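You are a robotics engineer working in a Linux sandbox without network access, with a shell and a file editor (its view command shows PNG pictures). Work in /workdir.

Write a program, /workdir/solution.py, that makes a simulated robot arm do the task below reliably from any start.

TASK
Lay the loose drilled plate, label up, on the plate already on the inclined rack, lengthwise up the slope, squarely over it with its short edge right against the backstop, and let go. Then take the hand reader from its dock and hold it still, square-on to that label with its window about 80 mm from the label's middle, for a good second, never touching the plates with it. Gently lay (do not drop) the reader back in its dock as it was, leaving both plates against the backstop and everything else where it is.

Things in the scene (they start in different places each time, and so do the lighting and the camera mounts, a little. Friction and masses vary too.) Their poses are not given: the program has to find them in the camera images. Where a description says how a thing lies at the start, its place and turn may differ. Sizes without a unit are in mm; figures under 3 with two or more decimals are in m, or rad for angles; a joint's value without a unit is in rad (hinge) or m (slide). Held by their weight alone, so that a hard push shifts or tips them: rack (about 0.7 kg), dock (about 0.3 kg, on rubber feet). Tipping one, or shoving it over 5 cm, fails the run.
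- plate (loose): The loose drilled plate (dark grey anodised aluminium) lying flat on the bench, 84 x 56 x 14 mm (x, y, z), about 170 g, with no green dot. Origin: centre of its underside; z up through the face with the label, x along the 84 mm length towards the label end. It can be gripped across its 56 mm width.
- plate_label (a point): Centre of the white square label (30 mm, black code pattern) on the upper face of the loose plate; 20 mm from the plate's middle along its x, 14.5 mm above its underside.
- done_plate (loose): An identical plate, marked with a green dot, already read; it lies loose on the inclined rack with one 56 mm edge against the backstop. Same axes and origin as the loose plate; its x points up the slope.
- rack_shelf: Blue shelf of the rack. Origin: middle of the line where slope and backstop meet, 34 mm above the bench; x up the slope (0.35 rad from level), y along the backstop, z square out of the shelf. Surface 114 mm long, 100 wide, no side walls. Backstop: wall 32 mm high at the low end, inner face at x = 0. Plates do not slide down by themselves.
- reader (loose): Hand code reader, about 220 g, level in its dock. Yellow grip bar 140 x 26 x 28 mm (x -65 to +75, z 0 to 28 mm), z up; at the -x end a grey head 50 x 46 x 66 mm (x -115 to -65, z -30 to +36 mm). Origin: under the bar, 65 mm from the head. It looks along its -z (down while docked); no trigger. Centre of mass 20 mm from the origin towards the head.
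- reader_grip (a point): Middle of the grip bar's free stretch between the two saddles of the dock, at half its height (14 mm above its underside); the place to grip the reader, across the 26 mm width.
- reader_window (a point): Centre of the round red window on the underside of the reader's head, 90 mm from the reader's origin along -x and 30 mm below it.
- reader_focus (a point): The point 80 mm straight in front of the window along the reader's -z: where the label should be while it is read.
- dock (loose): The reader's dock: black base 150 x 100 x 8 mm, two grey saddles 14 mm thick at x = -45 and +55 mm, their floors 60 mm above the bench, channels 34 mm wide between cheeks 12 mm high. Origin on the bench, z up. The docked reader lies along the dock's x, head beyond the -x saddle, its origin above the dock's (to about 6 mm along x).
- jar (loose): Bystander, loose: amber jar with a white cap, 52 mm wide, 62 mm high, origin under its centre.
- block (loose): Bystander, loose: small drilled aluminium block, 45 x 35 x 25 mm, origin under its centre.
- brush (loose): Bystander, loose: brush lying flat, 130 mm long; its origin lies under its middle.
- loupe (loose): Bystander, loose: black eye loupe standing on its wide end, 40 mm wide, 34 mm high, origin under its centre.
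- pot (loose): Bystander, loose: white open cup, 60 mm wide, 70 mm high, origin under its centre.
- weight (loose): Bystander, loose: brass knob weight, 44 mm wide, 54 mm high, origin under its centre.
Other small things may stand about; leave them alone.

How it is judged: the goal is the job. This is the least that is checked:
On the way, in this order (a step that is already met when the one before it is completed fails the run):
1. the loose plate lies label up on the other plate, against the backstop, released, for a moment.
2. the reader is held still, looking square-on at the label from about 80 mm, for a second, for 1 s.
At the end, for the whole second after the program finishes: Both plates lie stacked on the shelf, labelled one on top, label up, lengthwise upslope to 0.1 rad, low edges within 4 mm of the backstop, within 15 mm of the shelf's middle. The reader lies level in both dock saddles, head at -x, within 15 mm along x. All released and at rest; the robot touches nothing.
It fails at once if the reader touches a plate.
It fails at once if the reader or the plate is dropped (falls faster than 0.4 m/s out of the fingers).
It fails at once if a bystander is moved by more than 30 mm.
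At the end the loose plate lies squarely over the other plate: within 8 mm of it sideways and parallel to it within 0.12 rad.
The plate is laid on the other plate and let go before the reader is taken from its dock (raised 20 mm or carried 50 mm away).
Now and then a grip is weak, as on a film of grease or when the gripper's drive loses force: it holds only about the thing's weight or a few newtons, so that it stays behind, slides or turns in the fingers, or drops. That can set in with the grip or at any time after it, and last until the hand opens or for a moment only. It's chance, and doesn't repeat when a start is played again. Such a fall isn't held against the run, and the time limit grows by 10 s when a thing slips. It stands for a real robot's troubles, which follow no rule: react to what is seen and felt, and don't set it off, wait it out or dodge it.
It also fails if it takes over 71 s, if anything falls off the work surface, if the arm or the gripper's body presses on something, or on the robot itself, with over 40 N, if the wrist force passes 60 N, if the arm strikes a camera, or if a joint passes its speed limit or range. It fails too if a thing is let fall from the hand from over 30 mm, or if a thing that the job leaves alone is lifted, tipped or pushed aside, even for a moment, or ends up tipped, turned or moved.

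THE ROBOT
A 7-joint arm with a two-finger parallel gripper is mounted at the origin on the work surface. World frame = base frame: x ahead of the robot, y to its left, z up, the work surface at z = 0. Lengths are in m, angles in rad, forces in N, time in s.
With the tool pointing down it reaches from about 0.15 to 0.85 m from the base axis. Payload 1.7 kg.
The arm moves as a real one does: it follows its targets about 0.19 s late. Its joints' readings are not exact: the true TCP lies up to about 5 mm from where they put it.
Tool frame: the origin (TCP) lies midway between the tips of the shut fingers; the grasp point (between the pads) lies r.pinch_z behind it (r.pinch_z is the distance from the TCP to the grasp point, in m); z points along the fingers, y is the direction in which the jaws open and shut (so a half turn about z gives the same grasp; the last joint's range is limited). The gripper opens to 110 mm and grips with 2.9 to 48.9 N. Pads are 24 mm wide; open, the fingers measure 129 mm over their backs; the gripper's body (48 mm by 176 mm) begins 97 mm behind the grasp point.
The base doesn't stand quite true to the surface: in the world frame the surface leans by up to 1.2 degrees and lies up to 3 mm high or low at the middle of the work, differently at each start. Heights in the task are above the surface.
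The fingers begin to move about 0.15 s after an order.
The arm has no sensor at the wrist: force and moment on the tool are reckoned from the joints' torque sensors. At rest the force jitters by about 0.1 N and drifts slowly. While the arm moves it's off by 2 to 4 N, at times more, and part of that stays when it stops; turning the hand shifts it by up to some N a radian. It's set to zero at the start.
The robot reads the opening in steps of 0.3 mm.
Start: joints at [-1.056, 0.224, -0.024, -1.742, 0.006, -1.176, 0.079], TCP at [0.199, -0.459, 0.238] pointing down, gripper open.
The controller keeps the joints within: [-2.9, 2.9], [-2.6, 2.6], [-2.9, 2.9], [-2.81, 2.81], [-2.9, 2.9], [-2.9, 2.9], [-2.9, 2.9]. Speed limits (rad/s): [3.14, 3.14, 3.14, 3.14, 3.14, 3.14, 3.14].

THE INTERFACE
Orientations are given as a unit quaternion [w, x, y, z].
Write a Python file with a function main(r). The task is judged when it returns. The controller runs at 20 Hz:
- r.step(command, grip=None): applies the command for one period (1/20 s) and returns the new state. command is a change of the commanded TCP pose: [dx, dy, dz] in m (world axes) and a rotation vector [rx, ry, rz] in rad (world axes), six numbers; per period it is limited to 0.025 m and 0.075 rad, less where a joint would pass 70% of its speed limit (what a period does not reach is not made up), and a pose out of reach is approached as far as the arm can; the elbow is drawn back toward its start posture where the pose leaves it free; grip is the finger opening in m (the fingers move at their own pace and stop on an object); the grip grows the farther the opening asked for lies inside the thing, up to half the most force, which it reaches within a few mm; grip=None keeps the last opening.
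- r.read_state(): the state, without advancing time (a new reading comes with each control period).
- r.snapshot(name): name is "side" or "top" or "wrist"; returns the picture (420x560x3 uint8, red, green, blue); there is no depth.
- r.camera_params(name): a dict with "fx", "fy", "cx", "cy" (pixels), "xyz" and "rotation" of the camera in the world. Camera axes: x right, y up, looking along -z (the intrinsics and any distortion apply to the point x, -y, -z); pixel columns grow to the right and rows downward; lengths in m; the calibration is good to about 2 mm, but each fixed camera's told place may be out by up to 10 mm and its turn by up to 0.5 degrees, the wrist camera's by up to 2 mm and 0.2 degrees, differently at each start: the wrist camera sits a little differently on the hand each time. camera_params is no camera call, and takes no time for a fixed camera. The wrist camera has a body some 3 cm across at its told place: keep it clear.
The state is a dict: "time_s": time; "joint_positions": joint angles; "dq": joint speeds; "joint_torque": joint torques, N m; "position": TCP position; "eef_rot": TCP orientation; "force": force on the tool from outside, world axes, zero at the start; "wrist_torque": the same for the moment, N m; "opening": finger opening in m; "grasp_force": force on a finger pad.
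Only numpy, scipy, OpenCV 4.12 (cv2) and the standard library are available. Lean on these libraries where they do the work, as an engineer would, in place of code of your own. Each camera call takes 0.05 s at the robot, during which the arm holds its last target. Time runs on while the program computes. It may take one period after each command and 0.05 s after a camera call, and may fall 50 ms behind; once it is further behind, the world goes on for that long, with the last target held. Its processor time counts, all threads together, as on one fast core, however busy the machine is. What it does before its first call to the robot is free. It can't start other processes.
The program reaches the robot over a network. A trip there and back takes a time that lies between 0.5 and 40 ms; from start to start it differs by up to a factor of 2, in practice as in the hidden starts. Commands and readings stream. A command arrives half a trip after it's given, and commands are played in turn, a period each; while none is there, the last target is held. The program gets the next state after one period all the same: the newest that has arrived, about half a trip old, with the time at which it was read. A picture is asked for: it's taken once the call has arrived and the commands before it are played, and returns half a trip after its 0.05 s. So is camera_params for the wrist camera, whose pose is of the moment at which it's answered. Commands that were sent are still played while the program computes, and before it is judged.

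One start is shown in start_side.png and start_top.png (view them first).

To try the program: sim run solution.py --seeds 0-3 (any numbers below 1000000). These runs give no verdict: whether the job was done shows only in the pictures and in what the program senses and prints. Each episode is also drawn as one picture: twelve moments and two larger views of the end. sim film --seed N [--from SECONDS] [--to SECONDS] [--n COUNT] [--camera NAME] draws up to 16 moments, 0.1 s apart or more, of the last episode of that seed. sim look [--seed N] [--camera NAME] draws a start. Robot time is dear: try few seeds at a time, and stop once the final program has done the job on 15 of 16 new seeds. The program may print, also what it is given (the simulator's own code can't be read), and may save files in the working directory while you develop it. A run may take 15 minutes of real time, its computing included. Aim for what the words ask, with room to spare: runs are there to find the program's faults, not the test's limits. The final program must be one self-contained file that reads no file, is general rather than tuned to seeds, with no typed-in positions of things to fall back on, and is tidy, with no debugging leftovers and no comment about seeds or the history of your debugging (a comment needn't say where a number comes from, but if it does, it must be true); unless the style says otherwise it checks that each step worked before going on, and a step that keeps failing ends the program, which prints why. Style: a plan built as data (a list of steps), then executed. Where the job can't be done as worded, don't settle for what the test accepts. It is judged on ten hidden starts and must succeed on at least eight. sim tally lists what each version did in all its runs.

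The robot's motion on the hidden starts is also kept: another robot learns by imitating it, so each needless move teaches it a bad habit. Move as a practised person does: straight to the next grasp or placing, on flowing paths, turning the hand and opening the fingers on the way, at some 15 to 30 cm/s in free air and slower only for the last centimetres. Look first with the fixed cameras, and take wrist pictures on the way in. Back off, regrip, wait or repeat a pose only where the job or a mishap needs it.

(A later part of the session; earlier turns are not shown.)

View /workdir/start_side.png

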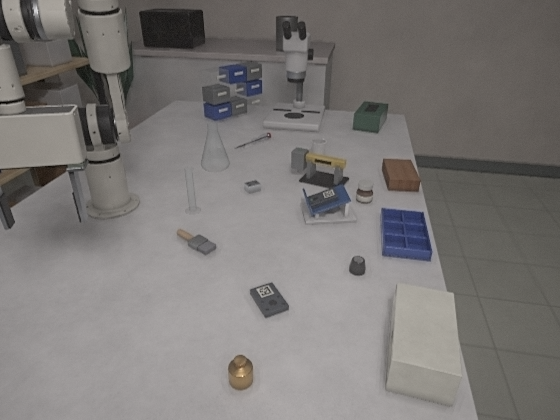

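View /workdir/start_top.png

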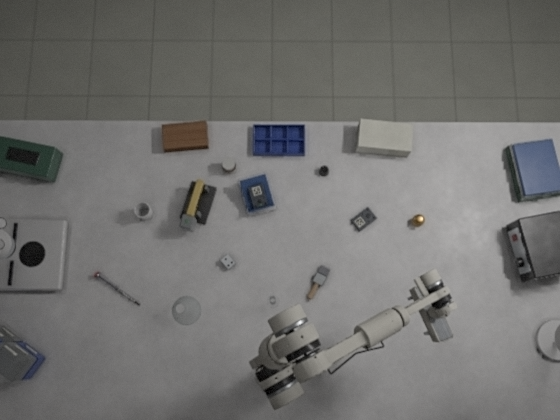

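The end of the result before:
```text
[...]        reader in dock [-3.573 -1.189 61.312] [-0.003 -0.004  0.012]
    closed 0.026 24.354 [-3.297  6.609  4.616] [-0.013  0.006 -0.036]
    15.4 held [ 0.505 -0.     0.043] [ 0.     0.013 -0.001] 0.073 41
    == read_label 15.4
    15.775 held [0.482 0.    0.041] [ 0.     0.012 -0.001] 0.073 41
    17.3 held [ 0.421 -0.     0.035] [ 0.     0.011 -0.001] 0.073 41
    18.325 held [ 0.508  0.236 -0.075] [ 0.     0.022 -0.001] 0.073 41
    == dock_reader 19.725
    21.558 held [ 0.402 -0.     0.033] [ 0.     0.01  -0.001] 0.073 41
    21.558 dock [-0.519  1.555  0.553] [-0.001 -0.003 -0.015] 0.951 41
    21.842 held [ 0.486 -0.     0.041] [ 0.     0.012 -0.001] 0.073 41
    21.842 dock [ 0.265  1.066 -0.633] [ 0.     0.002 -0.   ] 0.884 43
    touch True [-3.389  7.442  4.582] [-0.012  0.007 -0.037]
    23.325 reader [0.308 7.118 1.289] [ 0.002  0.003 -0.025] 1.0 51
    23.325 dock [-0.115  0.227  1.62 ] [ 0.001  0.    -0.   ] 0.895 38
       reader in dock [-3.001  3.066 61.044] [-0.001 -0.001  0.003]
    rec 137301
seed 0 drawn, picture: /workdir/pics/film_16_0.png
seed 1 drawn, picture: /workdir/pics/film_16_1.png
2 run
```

```bash
cd /workdir; cat > a1.py <<'E'
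import pickle,sys,numpy as np
from scipy.spatial.transform import Rotation as Rot
np.set_printoptions(precision=2,suppress=True,linewidth=220)
d=pickle.load(open('data/r_%s.pkl'%sys.argv[1],'rb')); a,b=map(float,sys.argv[2:4])
p=d['log'][0][2]['position'].copy()
for c,g,s in d['log']:
    p=p+c[:3]
    if a<=s['time_s']<=b:
        R=Rot.from_quat(s['eef_rot'],scalar_first=True)
        if len(sys.argv)>4: print('%.3f'%s['time_s'],c[:3]*1000,c[3:]*100,s['dq'],s['joint_positions'])
        else: print('%.3f'%s['time_s'],R.inv().apply(c[:3]*1000),R.inv().apply(p-s['position'])*1000,'F',R.inv().apply(s['force']),'M',R.inv().apply(s['wrist_torque']),'%.1f %.1f'%(s['opening']*1000,s['grasp_force']))
E
python3 a1.py 125114 8.5 11.8; echo; python3 a1.py 125114 20.8 22.3; echo; python3 a1.py 137301 6.1 8.6 q;  python3 a1.py 137301 0 4.4 q | awk 'NR%3==0'
```

View /workdir/pics/film_16_0.png

```text
8.558 [-0.69 -0.    5.2 ] [-0.94  0.24 17.85] F [-4.43  0.98  0.93] M [-0.09 -1.06 -0.17] 55.9 24.4
8.608 [-0.69 -0.    5.2 ] [-1.3   0.39 18.15] F [-4.35  2.17  1.61] M [-0.31 -1.03 -0.13] 55.9 24.4
8.658 [-0.44 -0.    3.26] [-1.78  0.44 17.48] F [-4.74  2.12  0.53] M [-0.28 -1.08 -0.15] 55.9 24.4
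8.708 [-0.22 -0.    1.64] [-2.17  0.29 15.23] F [-4.16  1.65  0.43] M [-0.18 -1.03 -0.15] 55.9 24.4
8.758 [-0.06 -0.    0.44] [-1.97  0.12 11.67] F [-3.61  1.13  1.51] M [-0.19 -0.93 -0.13] 55.9 24.4
8.808 [0. 0. 0.] [-1.31  0.01  7.99] F [-3.99  1.39  1.2 ] M [-0.17 -0.97 -0.13] 55.9 24.4
8.858 [0. 0. 0.] [-0.66 -0.08  5.08] F [-3.8   1.35  0.83] M [-0.14 -0.91 -0.12] 55.9 24.4
8.908 [0. 0. 0.] [-0.23 -0.11  3.08] F [-3.88  1.56  0.96] M [-0.18 -0.94 -0.12] 55.9 24.4
8.958 [0. 0. 0.] [-0.01 -0.11  1.85] F [-4.1   2.17  0.66] M [-0.3  -1.01 -0.13] 55.9 24.4
9.008 [0. 0. 0.] [-0.01  0.03  1.16] F [-4.38  2.46  0.37] M [-0.34 -1.02 -0.13] 55.9 24.4
9.058 [0. 0. 0.] [-0.23  0.31  0.79] F [-4.86  2.7   0.56] M [-0.4  -1.1  -0.15] 55.9 24.4
9.192 [-0.01 -0.    0.6 ] [-0.49  0.36  1.06] F [-4.58  3.    0.39] M [-0.42 -1.06 -0.13] 55.9 24.4
9.242 [-0.01 -0.    0.6 ] [-0.43  0.2   1.59] F [-4.72  2.7   0.33] M [-0.38 -1.08 -0.14] 55.9 24.4
9.292 [-0.01 -0.    0.6 ] [-0.39  0.09  2.03] F [-4.26  2.54  0.47] M [-0.36 -1.02 -0.13] 55.9 24.4
9.342 [-0.01 -0.    0.6 ] [-0.35  0.04  2.3 ] F [-4.12  2.14  0.39] M [-0.29 -0.99 -0.13] 55.9 24.4
9.392 [-0.01 -0.    0.6 ] [-0.31  0.02  2.44] F [-4.52  1.95  0.57] M [-0.29 -1.03 -0.14] 55.9 24.4
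9.442 [-0.01 -0.    0.6 ] [-0.25  0.02  2.49] F [-4.72  2.28  0.25] M [-0.32 -1.09 -0.15] 55.9 24.4
9.492 [-0.01 -0.    0.6 ] [-0.19  0.02  2.49] F [-4.22  2.37  1.13] M [-0.34 -1.   -0.12] 55.9 24.4
9.542 [-0.01 -0.    0.6 ] [-0.13  0.01  2.48] F [-4.1   2.41  1.13] M [-0.37 -0.98 -0.12] 55.9 24.4
9.592 [-0.01 -0.    0.6 ] [-0.08  0.01  2.46] F [-4.29  2.35  0.65] M [-0.34 -1.02 -0.14] 55.9 24.4
9.642 [-0.01 -0.    0.6 ] [-0.06 -0.    2.45] F [-4.    2.72  0.78] M [-0.4  -0.99 -0.12] 55.9 24.4
9.692 [-0.01 -0.    0.6 ] [-0.05 -0.01  2.44] F [-4.05  2.84  0.79] M [-0.46 -0.98 -0.12] 55.9 24.4
9.742 [-0.01 -0.    0.6 ] [-0.04 -0.02  2.45] F [-4.27  2.91  0.7 ] M [-0.43 -0.96 -0.11] 55.9 24.4
9.792 [-0.01 -0.    0.6 ] [-0.03 -0.03  2.44] F [-4.18  2.96  0.61] M [-0.45 -0.98 -0.11] 55.9 24.4
9.842 [-0.  -0.   0.2] [-0.12 -0.04  2.19] F [-3.49  2.4  -4.5 ] M [-0.19 -1.09 -0.07] 55.9 24.5
9.892 [ 0.05  0.01 -2.2 ] [-0.13 -0.03 -0.3 ] F [-4.28  2.17 -8.36] M [-0.03 -1.34 -0.07] 55.9 24.5
9.942 [0. 0. 0.] [-0.27 -0.04 -0.49] F [-3.86  1.8  -9.26] M [ 0.02 -1.24 -0.07] 55.9 24.5
9.992 [0. 0. 0.] [-0.44 -0.08 -0.49] F [-3.94  2.43 -6.95] M [-0.14 -1.22 -0.07] 55.9 24.5
10.042 [0. 0. 0.] [-0.43 -0.08 -0.47] F [-3.75  2.51 -6.72] M [-0.16 -1.14 -0.06] 55.9 24.5
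10.092 [0. 0. 0.] [-0.43 -0.08 -0.44] F [-3.5   2.43 -6.39] M [-0.14 -1.1  -0.06] 55.9 24.5
10.142 [0. 0. 0.] [-0.43 -0.08 -0.42] F [-3.36  2.32 -6.08] M [-0.15 -1.03 -0.06] 55.9 24.5
10.192 [0. 0. 0.] [-0.42 -0.08 -0.4 ] F [-2.91  2.17 -5.74] M [-0.16 -1.   -0.05] 55.9 24.5
10.242 [-0.6   0.   -0.01] [-1.01 -0.08 -0.4 ] F [-2.82  2.45 -5.5 ] M [-0.18 -0.97 -0.05] 55.9 24.5
10.292 [-0.6   0.   -0.01] [-1.61 -0.08 -0.39] F [-2.62  2.62 -5.05] M [-0.2  -0.9  -0.04] 55.9 24.5
10.342 [-0.6   0.   -0.01] [-2.19 -0.08 -0.39] F [-2.22  2.51 -5.  ] M [-0.21 -0.8  -0.03] 55.9 24.5
10.392 [-0.6   0.   -0.01] [-2.79 -0.08 -0.33] F [-2.74  2.27 -3.72] M [-0.2  -0.85 -0.05] 55.9 24.5
10.442 [-0.6   0.   -0.01] [-3.27 -0.09 -0.26] F [-2.52  2.61 -2.97] M [-0.32 -0.82 -0.07] 55.9 24.5
10.492 [-0.6   0.   -0.01] [-3.3  -0.22 -0.24] F [-2.63  2.57 -2.04] M [-0.3  -0.81 -0.08] 55.9 24.5
10.542 [-0.6   0.   -0.01] [-3.07 -0.28 -0.25] F [-2.43  2.56 -2.06] M [-0.34 -0.8  -0.07] 55.9 24.5
10.592 [-0.6   0.   -0.01] [-2.83 -0.25 -0.25] F [-1.92  2.26 -1.89] M [-0.31 -0.72 -0.06] 55.9 24.5
10.642 [-0.6   0.   -0.01] [-2.64 -0.18 -0.23] F [-1.67  2.82 -1.35] M [-0.38 -0.63 -0.03] 55.9 24.5
10.692 [-0.6   0.   -0.01] [-2.54 -0.08 -0.22] F [-1.53  2.27 -1.11] M [-0.33 -0.62 -0.03] 55.9 24.5
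10.742 [0. 0. 0.] [-1.88  0.01 -0.19] F [-1.55  2.37 -1.18] M [-0.31 -0.64 -0.04] 55.9 24.5
10.792 [0. 0. 0.] [-1.26  0.1  -0.17] F [-1.79  2.5  -1.12] M [-0.33 -0.65 -0.03] 55.9 24.5
10.842 [0. 0. 0.] [-0.72  0.16 -0.15] F [-1.75  2.02 -1.19] M [-0.26 -0.55 -0.04] 55.9 24.5
10.892 [0. 0. 0.] [-0.71  0.15 -0.1 ] F [-0.83  2.04 -0.89] M [-0.24 -0.47 -0.06] 55.9 24.5
10.942 [0. 0. 0.] [-0.72  0.15 -0.06] F [-0.7   1.72 -0.08] M [-0.19 -0.43 -0.06] 55.9 24.5
10.992 [0. 0. 0.] [-0.72  0.14 -0.04] F [-0.64  1.16  0.21] M [-0.11 -0.34 -0.05] 55.9 24.5
11.042 [0. 0. 0.] [-0.72  0.13 -0.03] F [-0.37  1.22  0.22] M [-0.12 -0.31 -0.05] 55.9 24.5
11.092 [0. 0. 0.] [-0.72  0.12 -0.01] F [-0.12  1.01  0.37] M [-0.11 -0.27 -0.06] 55.9 24.4
11.142 [0. 0. 0.] [-0.71  0.13  0.  ] F [-0.02  1.37  0.46] M [-0.1  -0.22 -0.05] 55.9 24.4
11.192 [0. 0. 0.] [-0.72  0.13  0.02] F [0.14 1.2  0.7 ] M [-0.13 -0.21 -0.06] 55.9 24.4
11.242 [0. 0. 0.] [-0.65  0.07  0.05] F [-0.21  1.13  0.94] M [-0.11 -0.27 -0.06] 55.9 24.4
11.292 [0. 0. 0.] [-0.61  0.03  0.07] F [-0.5   1.27  0.91] M [-0.11 -0.31 -0.07] 55.9 24.4
11.342 [0. 0. 0.] [-0.59  0.    0.09] F [-0.52  1.    0.94] M [-0.11 -0.31 -0.08] 55.9 24.4
11.392 [0. 0. 0.] [-0.55 -0.03  0.11] F [-0.45  1.17  0.72] M [-0.1  -0.33 -0.08] 55.9 24.4
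11.442 [0. 0. 0.] [-0.52 -0.06  0.12] F [-0.53  1.18  1.  ] M [-0.1  -0.33 -0.09] 55.9 24.4
11.492 [0. 0. 0.] [-0.34 -0.15  0.15] F [-2.46  1.9  -0.33] M [-0.33 -0.68 -0.08] 56.8 0.0
11.542 [0. 0. 0.] [ 0.36 -0.49  0.15] F [-2.02  1.57 -0.2 ] M [-0.23 -0.59 -0.07] 62.2 0.0
11.592 [0. 0. 0.] [ 0.66 -0.75  0.17] F [-2.09  1.27 -0.39] M [-0.2  -0.62 -0.07] 69.4 0.0
11.642 [0. 0. 0.] [ 0.69 -0.76  0.18] F [-2.25  1.44 -0.46] M [-0.19 -0.62 -0.08] 76.6 0.0
11.767 [ 0.2   0.   -1.24] [ 0.85 -0.37 -1.09] F [-2.07  1.59  0.  ] M [-0.25 -0.62 -0.08] 81.6 0.0

20.842 [-0.01  0.01  5.59] [ 0.04  0.55 21.19] F [-5.32  2.19  1.98] M [-0.29 -0.89 -0.22] 26.1 24.4
20.892 [0.02 0.01 5.25] [ 0.66  0.63 19.53] F [-6.09  1.17  2.13] M [-0.13 -1.   -0.25] 26.1 24.4
20.942 [0.01 0.   3.5 ] [ 0.45  0.45 18.16] F [-5.74  0.76  1.94] M [-0.09 -0.95 -0.25] 26.1 24.4
20.992 [0.   0.   3.42] [-0.17  0.15 17.4 ] F [-5.52  1.26  0.09] M [-0.12 -0.91 -0.24] 26.1 24.4
21.042 [-0.    0.    2.09] [-0.49 -0.08 15.38] F [-5.53  1.41  0.76] M [-0.18 -0.91 -0.24] 26.1 24.4
21.092 [-0.   -0.    0.61] [-0.47 -0.24 11.95] F [-5.08  1.57  0.69] M [-0.19 -0.87 -0.22] 26.1 24.4
21.142 [-0.  -0.   0.6] [-0.28 -0.36  8.86] F [-5.18  0.98  0.72] M [-0.1  -0.84 -0.22] 26.1 24.4
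21.192 [-0.  -0.   0.6] [-0.05 -0.48  6.48] F [-5.21  0.91  0.23] M [-0.04 -0.88 -0.23] 26.1 24.4
21.242 [ 0.  -0.   0.6] [ 0.05 -0.47  4.93] F [-5.43  1.12 -0.12] M [-0.07 -0.88 -0.23] 26.1 24.4
21.292 [-0.  -0.   0.6] [ 0.02 -0.37  4.04] F [-5.31  0.33  0.57] M [ 0.02 -0.91 -0.25] 26.1 24.4
21.342 [-0.  -0.   0.6] [-0.09 -0.3   3.6 ] F [-5.66  0.41 -0.09] M [ 0.06 -0.93 -0.25] 26.1 24.4
21.392 [-0.  -0.   0.6] [-0.18 -0.26  3.37] F [-5.59  0.81 -0.53] M [-0.01 -0.91 -0.24] 26.1 24.4
21.442 [-0.  -0.   0.6] [-0.22 -0.22  3.23] F [-5.36 -0.03  0.08] M [ 0.08 -0.88 -0.24] 26.1 24.4
21.492 [-0.  -0.   0.6] [-0.21 -0.18  3.11] F [-5.52 -0.01  0.45] M [ 0.06 -0.91 -0.25] 26.1 24.4
21.542 [-0.  -0.   0.6] [-0.19 -0.16  3.  ] F [-5.22  0.28  0.67] M [ 0.02 -0.86 -0.23] 26.1 24.4
21.592 [-0.  -0.   0.6] [-0.14 -0.13  2.89] F [-4.87  0.69  1.21] M [-0.04 -0.82 -0.22] 26.1 24.4
21.642 [-0.  -0.   0.6] [-0.14 -0.13  2.95] F [-6.21 -0.15 -5.87] M [ 0.17 -1.18 -0.24] 26.1 24.4
21.692 [ 0.    0.   -2.97] [-0.13 -0.13 -0.05] F [-6.48 -0.21 -7.72] M [ 0.18 -1.19 -0.23] 26.1 24.4
21.742 [0. 0. 0.] [-0.13 -0.14 -0.05] F [-6.46 -0.21 -8.48] M [ 0.23 -1.17 -0.23] 26.1 24.4
21.792 [0. 0. 0.] [-0.12 -0.13 -0.04] F [-5.41 -0.17 -6.72] M [ 0.15 -1.01 -0.22] 26.1 24.4
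21.842 [0. 0. 0.] [-0.12 -0.12 -0.01] F [-4.52  0.31 -3.75] M [ 0.04 -0.82 -0.22] 26.1 24.4
21.892 [0. 0. 0.] [-0.11 -0.12  0.02] F [-3.99  0.66 -1.38] M [-0.07 -0.68 -0.22] 26.1 24.4
21.942 [0. 0. 0.] [-0.09 -0.11  0.01] F [-4.17  0.57 -2.1 ] M [-0.04 -0.73 -0.22] 26.1 24.4
21.992 [0. 0. 0.] [-0.1  -0.12 -0.  ] F [-4.88  0.54 -2.66] M [ 0.   -0.9  -0.23] 26.1 24.4
22.042 [0. 0. 0.] [-0.1  -0.12  0.  ] F [-4.74  0.45 -2.4 ] M [ 0.01 -0.85 -0.24] 26.1 24.4
22.092 [0. 0. 0.] [-0.02 -0.11 -0.06] F [-4.95  0.45 -0.67] M [-0.05 -0.85 -0.22] 27.0 0.0
22.142 [0. 0. 0.] [ 0.26 -0.05 -0.32] F [-4.69  0.69 -0.41] M [-0.1  -0.82 -0.21] 32.3 0.0
22.192 [0. 0. 0.] [ 0.42 -0.02 -0.49] F [-4.6   0.66 -0.29] M [-0.11 -0.8  -0.21] 39.6 0.0
22.242 [0. 0. 0.] [ 0.41 -0.02 -0.51] F [-4.81  0.56 -0.24] M [-0.09 -0.83 -0.21] 47.4 0.0

6.192 [ 0.   -0.    1.71] [-0.  0. -0.] [ 0.03  0.   -0.05  0.01  0.04  0.   -0.03] [ 0.62  0.71  0.21 -1.61 -0.18 -0.83  2.61]
6.242 [ 0.   -0.    1.83] [-0.  0. -0.] [ 0.03  0.   -0.04  0.01  0.03  0.   -0.03] [ 0.62  0.71  0.2  -1.61 -0.18 -0.83  2.61]
6.292 [ 0.   -0.01  4.42] [-0.  0. -0.] [ 0.02  0.   -0.04  0.01  0.03  0.   -0.03] [ 0.62  0.71  0.2  -1.61 -0.18 -0.83  2.61]
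6.342 [ 0.   -0.01  6.08] [-0.  0. -0.] [ 0.02  0.   -0.04  0.01  0.05 -0.01 -0.04] [ 0.62  0.71  0.2  -1.61 -0.17 -0.83  2.61]
6.392 [ 0.   -0.01  7.87] [-0.  0. -0.] [ 0.03 -0.03 -0.04  0.02  0.06 -0.1  -0.05] [ 0.62  0.71  0.2  -1.61 -0.17 -0.84  2.6 ]
6.442 [ 0.   -0.02 15.07] [-0.  0. -0.] [ 0.03 -0.09 -0.04  0.04  0.07 -0.15 -0.05] [ 0.62  0.71  0.2  -1.61 -0.17 -0.84  2.6 ]
6.575 [ 0.   -0.02 18.94] [-0.  0. -0.] [ 0.01 -0.2  -0.01  0.09  0.07 -0.21 -0.05] [ 0.63  0.69  0.19 -1.6  -0.16 -0.87  2.59]
6.625 [ 0.   -0.02 20.25] [-0.  0. -0.] [ 0.   -0.18 -0.    0.08  0.06 -0.22 -0.05] [ 0.63  0.68  0.19 -1.59 -0.15 -0.88  2.59]
6.675 [ 0.09 -0.4  13.49] [-0.03  0.    0.18] [ 0.   -0.23 -0.    0.1   0.09 -0.38 -0.07] [ 0.63  0.67  0.19 -1.59 -0.15 -0.9   2.59]
6.725 [ 0.43 -1.93 13.34] [-0.16  0.02  0.89] [-0.   -0.3  -0.    0.15  0.1  -0.47 -0.08] [ 0.63  0.65  0.19 -1.58 -0.14 -0.92  2.58]
6.775 [ 0.89 -3.93 12.65] [-0.32  0.04  1.81] [ 0.   -0.33 -0.    0.19  0.1  -0.49 -0.12] [ 0.63  0.64  0.19 -1.57 -0.14 -0.94  2.58]
6.825 [ 1.31 -5.76 10.6 ] [-0.47  0.05  2.66] [-0.02 -0.33  0.    0.2   0.09 -0.5  -0.19] [ 0.63  0.62  0.19 -1.57 -0.13 -0.97  2.57]
6.875 [ 1.71 -7.55  8.56] [-0.62  0.04  3.49] [-0.05 -0.33  0.01  0.18  0.06 -0.5  -0.3 ] [ 0.62  0.61  0.19 -1.56 -0.13 -0.99  2.56]
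6.925 [ 2.16 -9.51  6.78] [-0.78  0.03  4.4 ] [-0.09 -0.31  0.03  0.15  0.03 -0.48 -0.44] [ 0.62  0.59  0.19 -1.55 -0.13 -1.02  2.54]
6.975 [  2.65 -11.7    4.98] [-0.96 -0.02  5.41] [-0.13 -0.29  0.04  0.1  -0.   -0.44 -0.59] [ 0.61  0.57  0.2  -1.54 -0.13 -1.04  2.52]
7.025 [  2.92 -12.84   2.88] [-1.05 -0.08  5.95] [-0.18 -0.27  0.05  0.04 -0.   -0.38 -0.76] [ 0.61  0.56  0.2  -1.54 -0.13 -1.06  2.48]
7.075 [  2.96 -13.05   1.05] [-1.06 -0.14  6.04] [-0.23 -0.25  0.05 -0.01 -0.08 -0.32 -0.93] [ 0.6   0.55  0.2  -1.54 -0.13 -1.08  2.44]
7.125 [  2.96 -13.05   0.18] [-1.05 -0.21  6.04] [-0.26 -0.24  0.05 -0.07 -0.13 -0.23 -1.08] [ 0.58  0.54  0.2  -1.54 -0.13 -1.09  2.39]
7.175 [  2.96 -13.05   0.15] [-1.04 -0.27  6.04] [-0.28 -0.22  0.04 -0.15 -0.16 -0.14 -1.18] [ 0.57  0.52  0.21 -1.54 -0.14 -1.1   2.33]
7.225 [  2.96 -13.05   0.15] [-1.02 -0.33  6.04] [-0.3  -0.2   0.03 -0.22 -0.19 -0.07 -1.25] [ 0.56  0.51  0.21 -1.55 -0.15 -1.11  2.27]
7.275 [  2.96 -13.05   0.15] [-1.   -0.39  6.04] [-0.3  -0.19  0.02 -0.26 -0.21  0.   -1.29] [ 0.54  0.5   0.21 -1.56 -0.16 -1.11  2.21]
7.325 [  2.96 -13.05   0.15] [-0.97 -0.45  6.04] [-0.3  -0.19  0.01 -0.29 -0.22  0.03 -1.31] [ 0.53  0.49  0.21 -1.58 -0.17 -1.11  2.15]
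7.375 [  2.96 -13.05   0.15] [-0.94 -0.51  6.04] [-0.3  -0.19 -0.   -0.32 -0.23  0.12 -1.33] [ 0.51  0.49  0.21 -1.59 -0.18 -1.1   2.08]
7.425 [  2.96 -13.05   0.15] [-0.91 -0.57  6.04] [-0.3  -0.19 -0.   -0.33 -0.24  0.16 -1.34] [ 0.5   0.48  0.21 -1.61 -0.19 -1.1   2.01]
7.475 [  2.96 -13.05   0.15] [-0.88 -0.62  6.04] [-0.3  -0.2   0.   -0.35 -0.24  0.21 -1.35] [ 0.48  0.47  0.21 -1.63 -0.21 -1.09  1.95]
7.525 [  2.96 -13.05   0.15] [-0.84 -0.67  6.04] [-0.3  -0.21 -0.01 -0.37 -0.24  0.25 -1.36] [ 0.47  0.46  0.21 -1.64 -0.22 -1.07  1.88]
7.575 [  2.96 -13.05   0.15] [-0.8  -0.72  6.04] [-0.3  -0.22 -0.03 -0.38 -0.24  0.29 -1.37] [ 0.45  0.45  0.21 -1.66 -0.23 -1.06  1.81]
7.625 [  2.96 -13.05   0.15] [-0.75 -0.77  6.04] [-0.31 -0.22 -0.04 -0.39 -0.23  0.33 -1.38] [ 0.44  0.43  0.21 -1.68 -0.24 -1.05  1.74]
7.675 [  2.96 -13.05   0.15] [-0.7  -0.81  6.04] [-0.32 -0.23 -0.05 -0.4  -0.22  0.37 -1.39] [ 0.42  0.42  0.2  -1.7  -0.25 -1.03  1.67]
7.725 [  2.96 -13.05   0.15] [-0.65 -0.85  6.04] [-0.33 -0.23 -0.05 -0.41 -0.21  0.41 -1.41] [ 0.4   0.41  0.2  -1.72 -0.26 -1.01  1.6 ]
7.775 [  2.96 -13.05   0.15] [-0.6  -0.89  6.04] [-0.35 -0.24 -0.06 -0.41 -0.19  0.44 -1.43] [ 0.39  0.4   0.2  -1.74 -0.27 -0.99  1.53]
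7.825 [  2.96 -13.05   0.15] [-0.54 -0.93  6.04] [-0.37 -0.24 -0.06 -0.41 -0.17  0.47 -1.46] [ 0.37  0.39  0.2  -1.76 -0.28 -0.96  1.46]
7.875 [  2.96 -13.05   0.15] [-0.49 -0.96  6.04] [-0.39 -0.24 -0.06 -0.41 -0.14  0.5  -1.49] [ 0.35  0.38  0.19 -1.78 -0.29 -0.94  1.39]
7.925 [  3.01 -13.27   0.15] [-0.43 -1.    6.14] [-0.41 -0.24 -0.06 -0.4  -0.11  0.52 -1.53] [ 0.33  0.36  0.19 -1.8  -0.3  -0.92  1.31]
8.058 [  3.31 -12.91  -0.5 ] [-0.44 -0.96  6.18] [-0.37 -0.18 -0.05 -0.29 -0.03  0.39 -1.13] [ 0.27  0.33  0.18 -1.85 -0.31 -0.85  1.12]
8.108 [  3.37 -12.86  -0.62] [-0.39 -0.98  6.19] [-0.31 -0.13 -0.02 -0.22  0.    0.34 -1.06] [ 0.26  0.33  0.18 -1.87 -0.31 -0.83  1.07]
8.158 [  3.4  -12.86  -0.66] [-0.34 -1.    6.2 ] [-0.35 -0.13  0.   -0.21  0.01  0.42 -1.22] [ 0.24  0.32  0.18 -1.88 -0.31 -0.81  1.01]
8.292 [  3.42 -12.78  -0.28] [-0.23 -1.01  6.24] [-0.41 -0.1  -0.   -0.2   0.09  0.34 -1.09] [ 0.18  0.3   0.18 -1.91 -0.3  -0.75  0.83]
8.342 [  3.5  -12.74  -0.26] [-0.14 -1.01  6.28] [-0.36 -0.08  0.01 -0.15  0.12  0.31 -1.09] [ 0.17  0.3   0.18 -1.92 -0.29 -0.74  0.78]
8.392 [  3.77 -12.69  -0.87] [-0.07 -1.02  6.31] [-0.45 -0.08  0.07 -0.14  0.2   0.37 -1.33] [ 0.15  0.29  0.18 -1.92 -0.28 -0.72  0.72]
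8.517 [  4.12 -12.66  -1.98] [ 0.04 -1.04  6.36] [-0.58 -0.07  0.14 -0.12  0.26  0.3  -1.29] [ 0.07  0.28  0.2  -1.94 -0.25 -0.67  0.54]
8.567 [  4.71 -12.59  -3.72] [ 0.16 -1.05  6.41] [-0.51 -0.04  0.14 -0.09  0.26  0.26 -1.25] [ 0.05  0.28  0.21 -1.95 -0.24 -0.66  0.47]
0.400 [ 1.71  5.27 -0.46] [-0.   -0.   -0.33] [ 0.05 -0.04 -0.   -0.05  0.    0.03  0.09] [-1.06  0.22 -0.02 -1.74  0.01 -1.18  0.08]
0.550 [ 1.71  5.27 -0.46] [-0.   -0.   -0.33] [ 0.14 -0.14  0.01 -0.2  -0.01  0.05  0.2 ] [-1.04  0.21 -0.02 -1.76  0.01 -1.17  0.11]
0.700 [ 3.79 11.66 -1.03] [-0.   -0.   -0.73] [ 0.21 -0.19  0.03 -0.26 -0.01  0.08  0.33] [-1.02  0.18 -0.02 -1.8   0.   -1.16  0.14]
0.850 [ 4.16 12.79 -1.13] [-0.   -0.   -0.81] [ 0.33 -0.3   0.07 -0.4  -0.01  0.1   0.54] [-0.97  0.15 -0.01 -1.85  0.   -1.15  0.21]
1.000 [ 4.16 12.79 -1.13] [-0.   -0.   -0.81] [ 0.39 -0.33  0.12 -0.42 -0.01  0.09  0.66] [-0.92  0.1   0.   -1.91  0.   -1.13  0.3 ]
1.150 [ 4.16 12.79 -1.13] [-0.   -0.   -0.81] [ 0.41 -0.32  0.16 -0.4   0.    0.08  0.73] [-0.86  0.05  0.02 -1.97 -0.   -1.12  0.4 ]
1.300 [ 4.16 12.79 -1.13] [-0.   -0.   -0.81] [ 0.41 -0.29  0.21 -0.36  0.    0.06  0.78] [-0.8   0.    0.05 -2.03 -0.   -1.11  0.52]
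1.450 [ 4.16 12.79 -1.13] [-0.   -0.   -0.81] [ 0.43 -0.26  0.25 -0.31  0.04  0.06  0.81] [-0.74 -0.04  0.08 -2.08  0.   -1.1   0.63]
1.600 [ 4.16 12.79 -1.13] [-0.   -0.   -0.81] [ 0.43 -0.21  0.28 -0.26  0.05  0.05  0.85] [-0.67 -0.07  0.12 -2.12  0.01 -1.09  0.76]
1.750 [ 4.16 12.79 -1.13] [-0.   -0.   -0.81] [ 0.44 -0.15  0.31 -0.2   0.06  0.05  0.88] [-0.6  -0.1   0.17 -2.16  0.02 -1.08  0.89]
1.900 [ 4.16 12.79 -1.13] [-0.   -0.   -0.81] [ 0.46 -0.09  0.32 -0.14  0.07  0.06  0.91] [-0.54 -0.12  0.21 -2.18  0.03 -1.08  1.02]
2.050 [ 4.16 12.79 -1.13] [-0.   -0.   -0.81] [ 0.46 -0.03  0.33 -0.08  0.05  0.07  0.92] [-0.47 -0.13  0.26 -2.2   0.04 -1.07  1.16]
2.200 [ 4.16 12.79 -1.13] [-0.   -0.   -0.81] [ 0.47  0.03  0.32 -0.02  0.03  0.07  0.93] [-0.4  -0.13  0.31 -2.2   0.04 -1.06  1.3 ]
2.350 [ 4.16 12.79 -1.13] [-0.   -0.   -0.81] [0.47 0.12 0.3  0.03 0.   0.07 0.94] [-0.33 -0.12  0.36 -2.2   0.04 -1.05  1.44]
2.500 [ 4.16 12.79 -1.13] [-0.   -0.   -0.81] [ 0.47  0.18  0.27  0.11 -0.06  0.07  0.94] [-0.26 -0.09  0.4  -2.19  0.04 -1.03  1.58]
2.650 [ 4.16 12.79 -1.13] [-0.   -0.   -0.81] [ 0.47  0.25  0.23  0.17 -0.11  0.06  0.92] [-0.19 -0.06  0.44 -2.17  0.03 -1.02  1.72]
2.800 [ 4.16 12.79 -1.13] [-0.   -0.   -0.81] [ 0.48  0.3   0.18  0.22 -0.15  0.04  0.89] [-0.11 -0.02  0.47 -2.14  0.01 -1.02  1.86]
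2.950 [ 4.16 12.79 -1.13] [-0.   -0.   -0.81] [ 0.48  0.34  0.12  0.28 -0.19  0.02  0.85] [-0.04  0.03  0.49 -2.11 -0.02 -1.01  1.99]
3.100 [ 4.16 12.79 -1.13] [-0.   -0.   -0.81] [ 0.48  0.38  0.06  0.34 -0.22 -0.    0.8 ] [ 0.03  0.08  0.5  -2.06 -0.05 -1.01  2.11]
3.250 [ 4.16 12.79 -1.13] [-0.    0.   -0.81] [ 0.48  0.4   0.    0.39 -0.22 -0.05  0.73] [ 0.1   0.14  0.51 -2.   -0.08 -1.02  2.23]
3.400 [ 4.16 12.79 -1.13] [-0.    0.   -0.81] [ 0.48  0.42 -0.03  0.45 -0.21 -0.09  0.66] [ 0.17  0.2   0.51 -1.94 -0.11 -1.03  2.33]
3.550 [ 4.16 12.79 -1.13] [-0.    0.   -0.81] [ 0.46  0.43 -0.08  0.5  -0.2  -0.12  0.59] [ 0.24  0.26  0.5  -1.87 -0.15 -1.04  2.43]
3.700 [ 4.08 12.56 -2.79] [-0.    0.   -0.79] [ 0.45  0.44 -0.1   0.55 -0.17 -0.15  0.52] [ 0.31  0.33  0.49 -1.79 -0.17 -1.06  2.51]
3.850 [ 3.43 10.57 -7.53] [-0.    0.   -0.67] [ 0.42  0.46 -0.12  0.56 -0.16 -0.11  0.45] [ 0.38  0.4   0.47 -1.71 -0.2  -1.08  2.58]
4.000 [  1.9    5.86 -18.81] [-0.    0.   -0.37] [ 0.37  0.48 -0.15  0.42 -0.15  0.01  0.35] [ 0.44  0.47  0.45 -1.63 -0.22 -1.09  2.64]
4.275 [  1.96  -3.22 -12.51] [0.06 0.01 0.06] [ 0.07  0.24 -0.14 -0.02 -0.08  0.37  0.02] [ 0.5   0.57  0.41 -1.58 -0.25 -1.04  2.7 ]
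```

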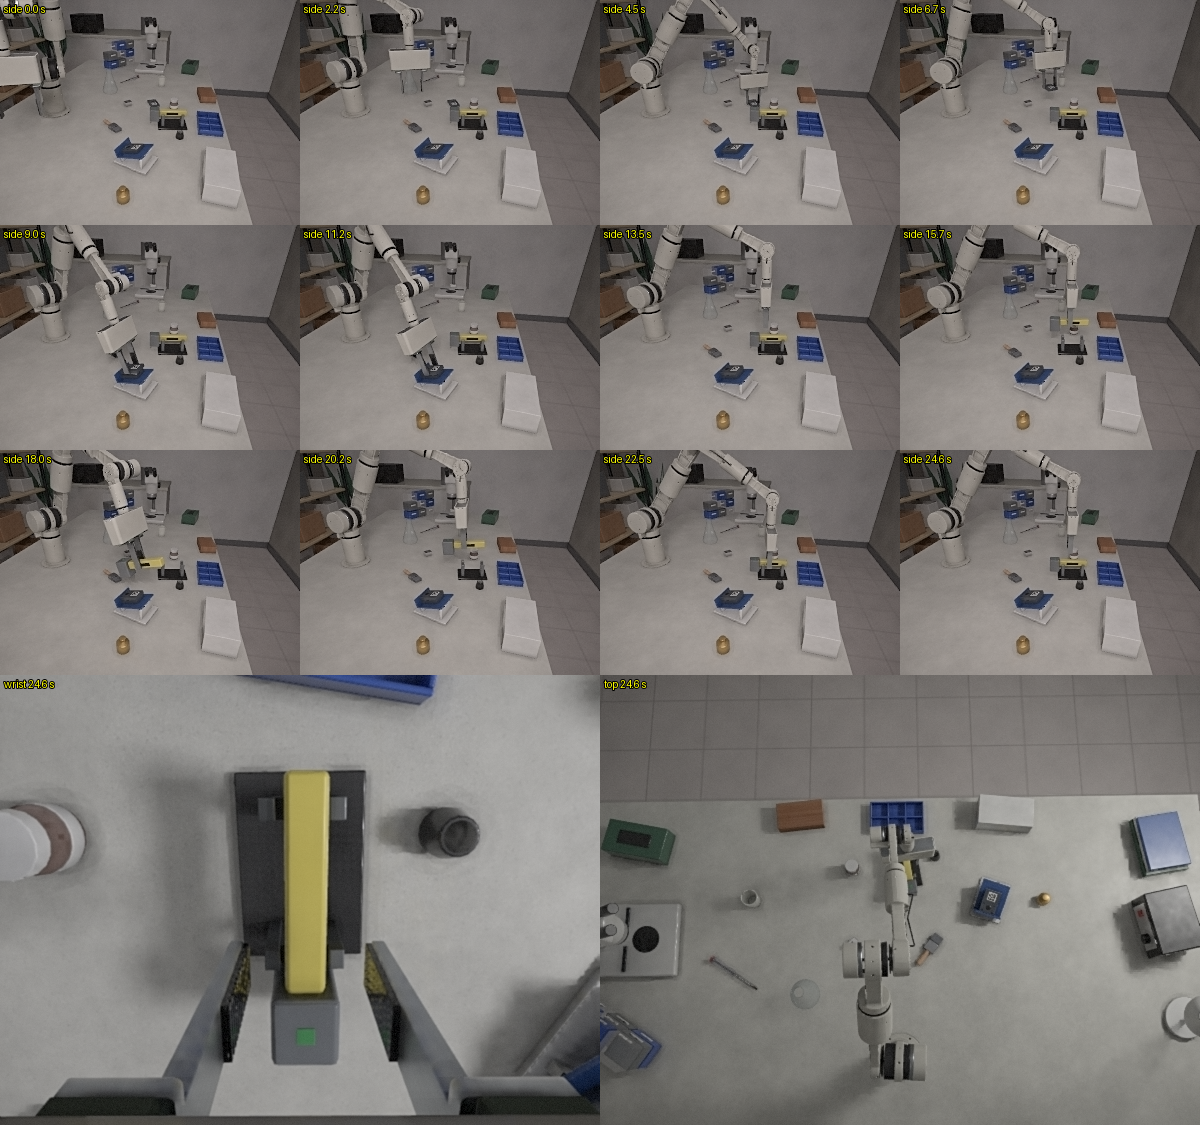

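```bash
cd /workdir; cat > a2.py <<'E'
import pickle,sys,numpy as np,cv2
d=pickle.load(open('data/r_%s.pkl'%sys.argv[1],'rb'))
P=[p for p in d['pics']]
if len(sys.argv)>2: P=[P[int(i)] for i in sys.argv[2].split(',')]
t=[]
for n,im,s in P:
    im=np.clip(im*1.25,0,255).astype(np.uint8); cv2.putText(im,'%.2f'%s['time_s'],(5,20),0,.7,(255,255,0),2); t.append(im)
w=int(sys.argv[3]) if len(sys.argv)>3 else 4
while len(t)%w: t.append(t[0]*0)
cv2.imwrite('z.png',np.vstack([np.hstack(t[i:i+w]) for i in range(0,len(t),w)])[...,::-1]); print([round(p[2]['time_s'],2) for p in d['pics']])
E
python3 a2.py 125114 3,5,6,7,9,10,11,13,15,16,17,19
cat > a3.py <<'E'
import pickle,numpy as np
from scipy.optimize import least_squares
from scipy.signal import lfilter
for key in ('125114','137301'):
    L=pickle.load(open('data/r_%s.pkl'%key,'rb'))['log']
    if key=='137301': L=L[:125]
    t=np.array([s['time_s'] for c,g,s in L]); m=np.array([s['position'] for c,g,s in L]); c=m[0]+np.cumsum([c[:3] for c,g,s in L],0)
    g=np.arange(0,t[-1],.005)
    def pred(x):
        u=c[np.clip(np.searchsorted(t,g,'right')-1,0,None)]-c[0]
        for tau in x[1:]:
            a=np.exp(-.005/tau); u=lfilter([1-a],[1,-a],u,axis=0)
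        return np.stack([np.interp(t-x[0],g,k) for k in u.T],1)+c[0]
    for x0 in ([.05,.08],[.02,.07,.05]):
        f=least_squares(lambda x:(pred(x)-m).ravel()*1000,x0); e=np.linalg.norm(pred(f.x)-m,axis=1)*1000
        print(key,f.x.round(3),np.percentile(e,[50,90,99,100]).round(2))
E
python3 a3.py
```

View /workdir/z.png

```text
[0.09, 3.42, 3.79, 5.47, 5.85, 7.58, 7.8, 8.03, 8.51, 9.14, 11.72, 13.44, 13.77, 14.95, 15.33, 16.61, 17.53, 20.51, 20.79, 22.32]
125114 [0.108 0.078] [1.01 2.66 4.32 4.91]
125114 [0.068 0.061 0.061] [0.93 2.56 3.52 4.91]
137301 [0.092 0.098] [1.34 2.17 5.41 5.56]
137301 [0.07  0.09  0.033] [1.34 2.1  5.41 5.56]
/workdir/a3.py:15: RuntimeWarning: overflow encountered in multiply
  f=least_squares(lambda x:(pred(x)-m).ravel()*1000,x0); e=np.linalg.norm(pred(f.x)-m,axis=1)*1000
```

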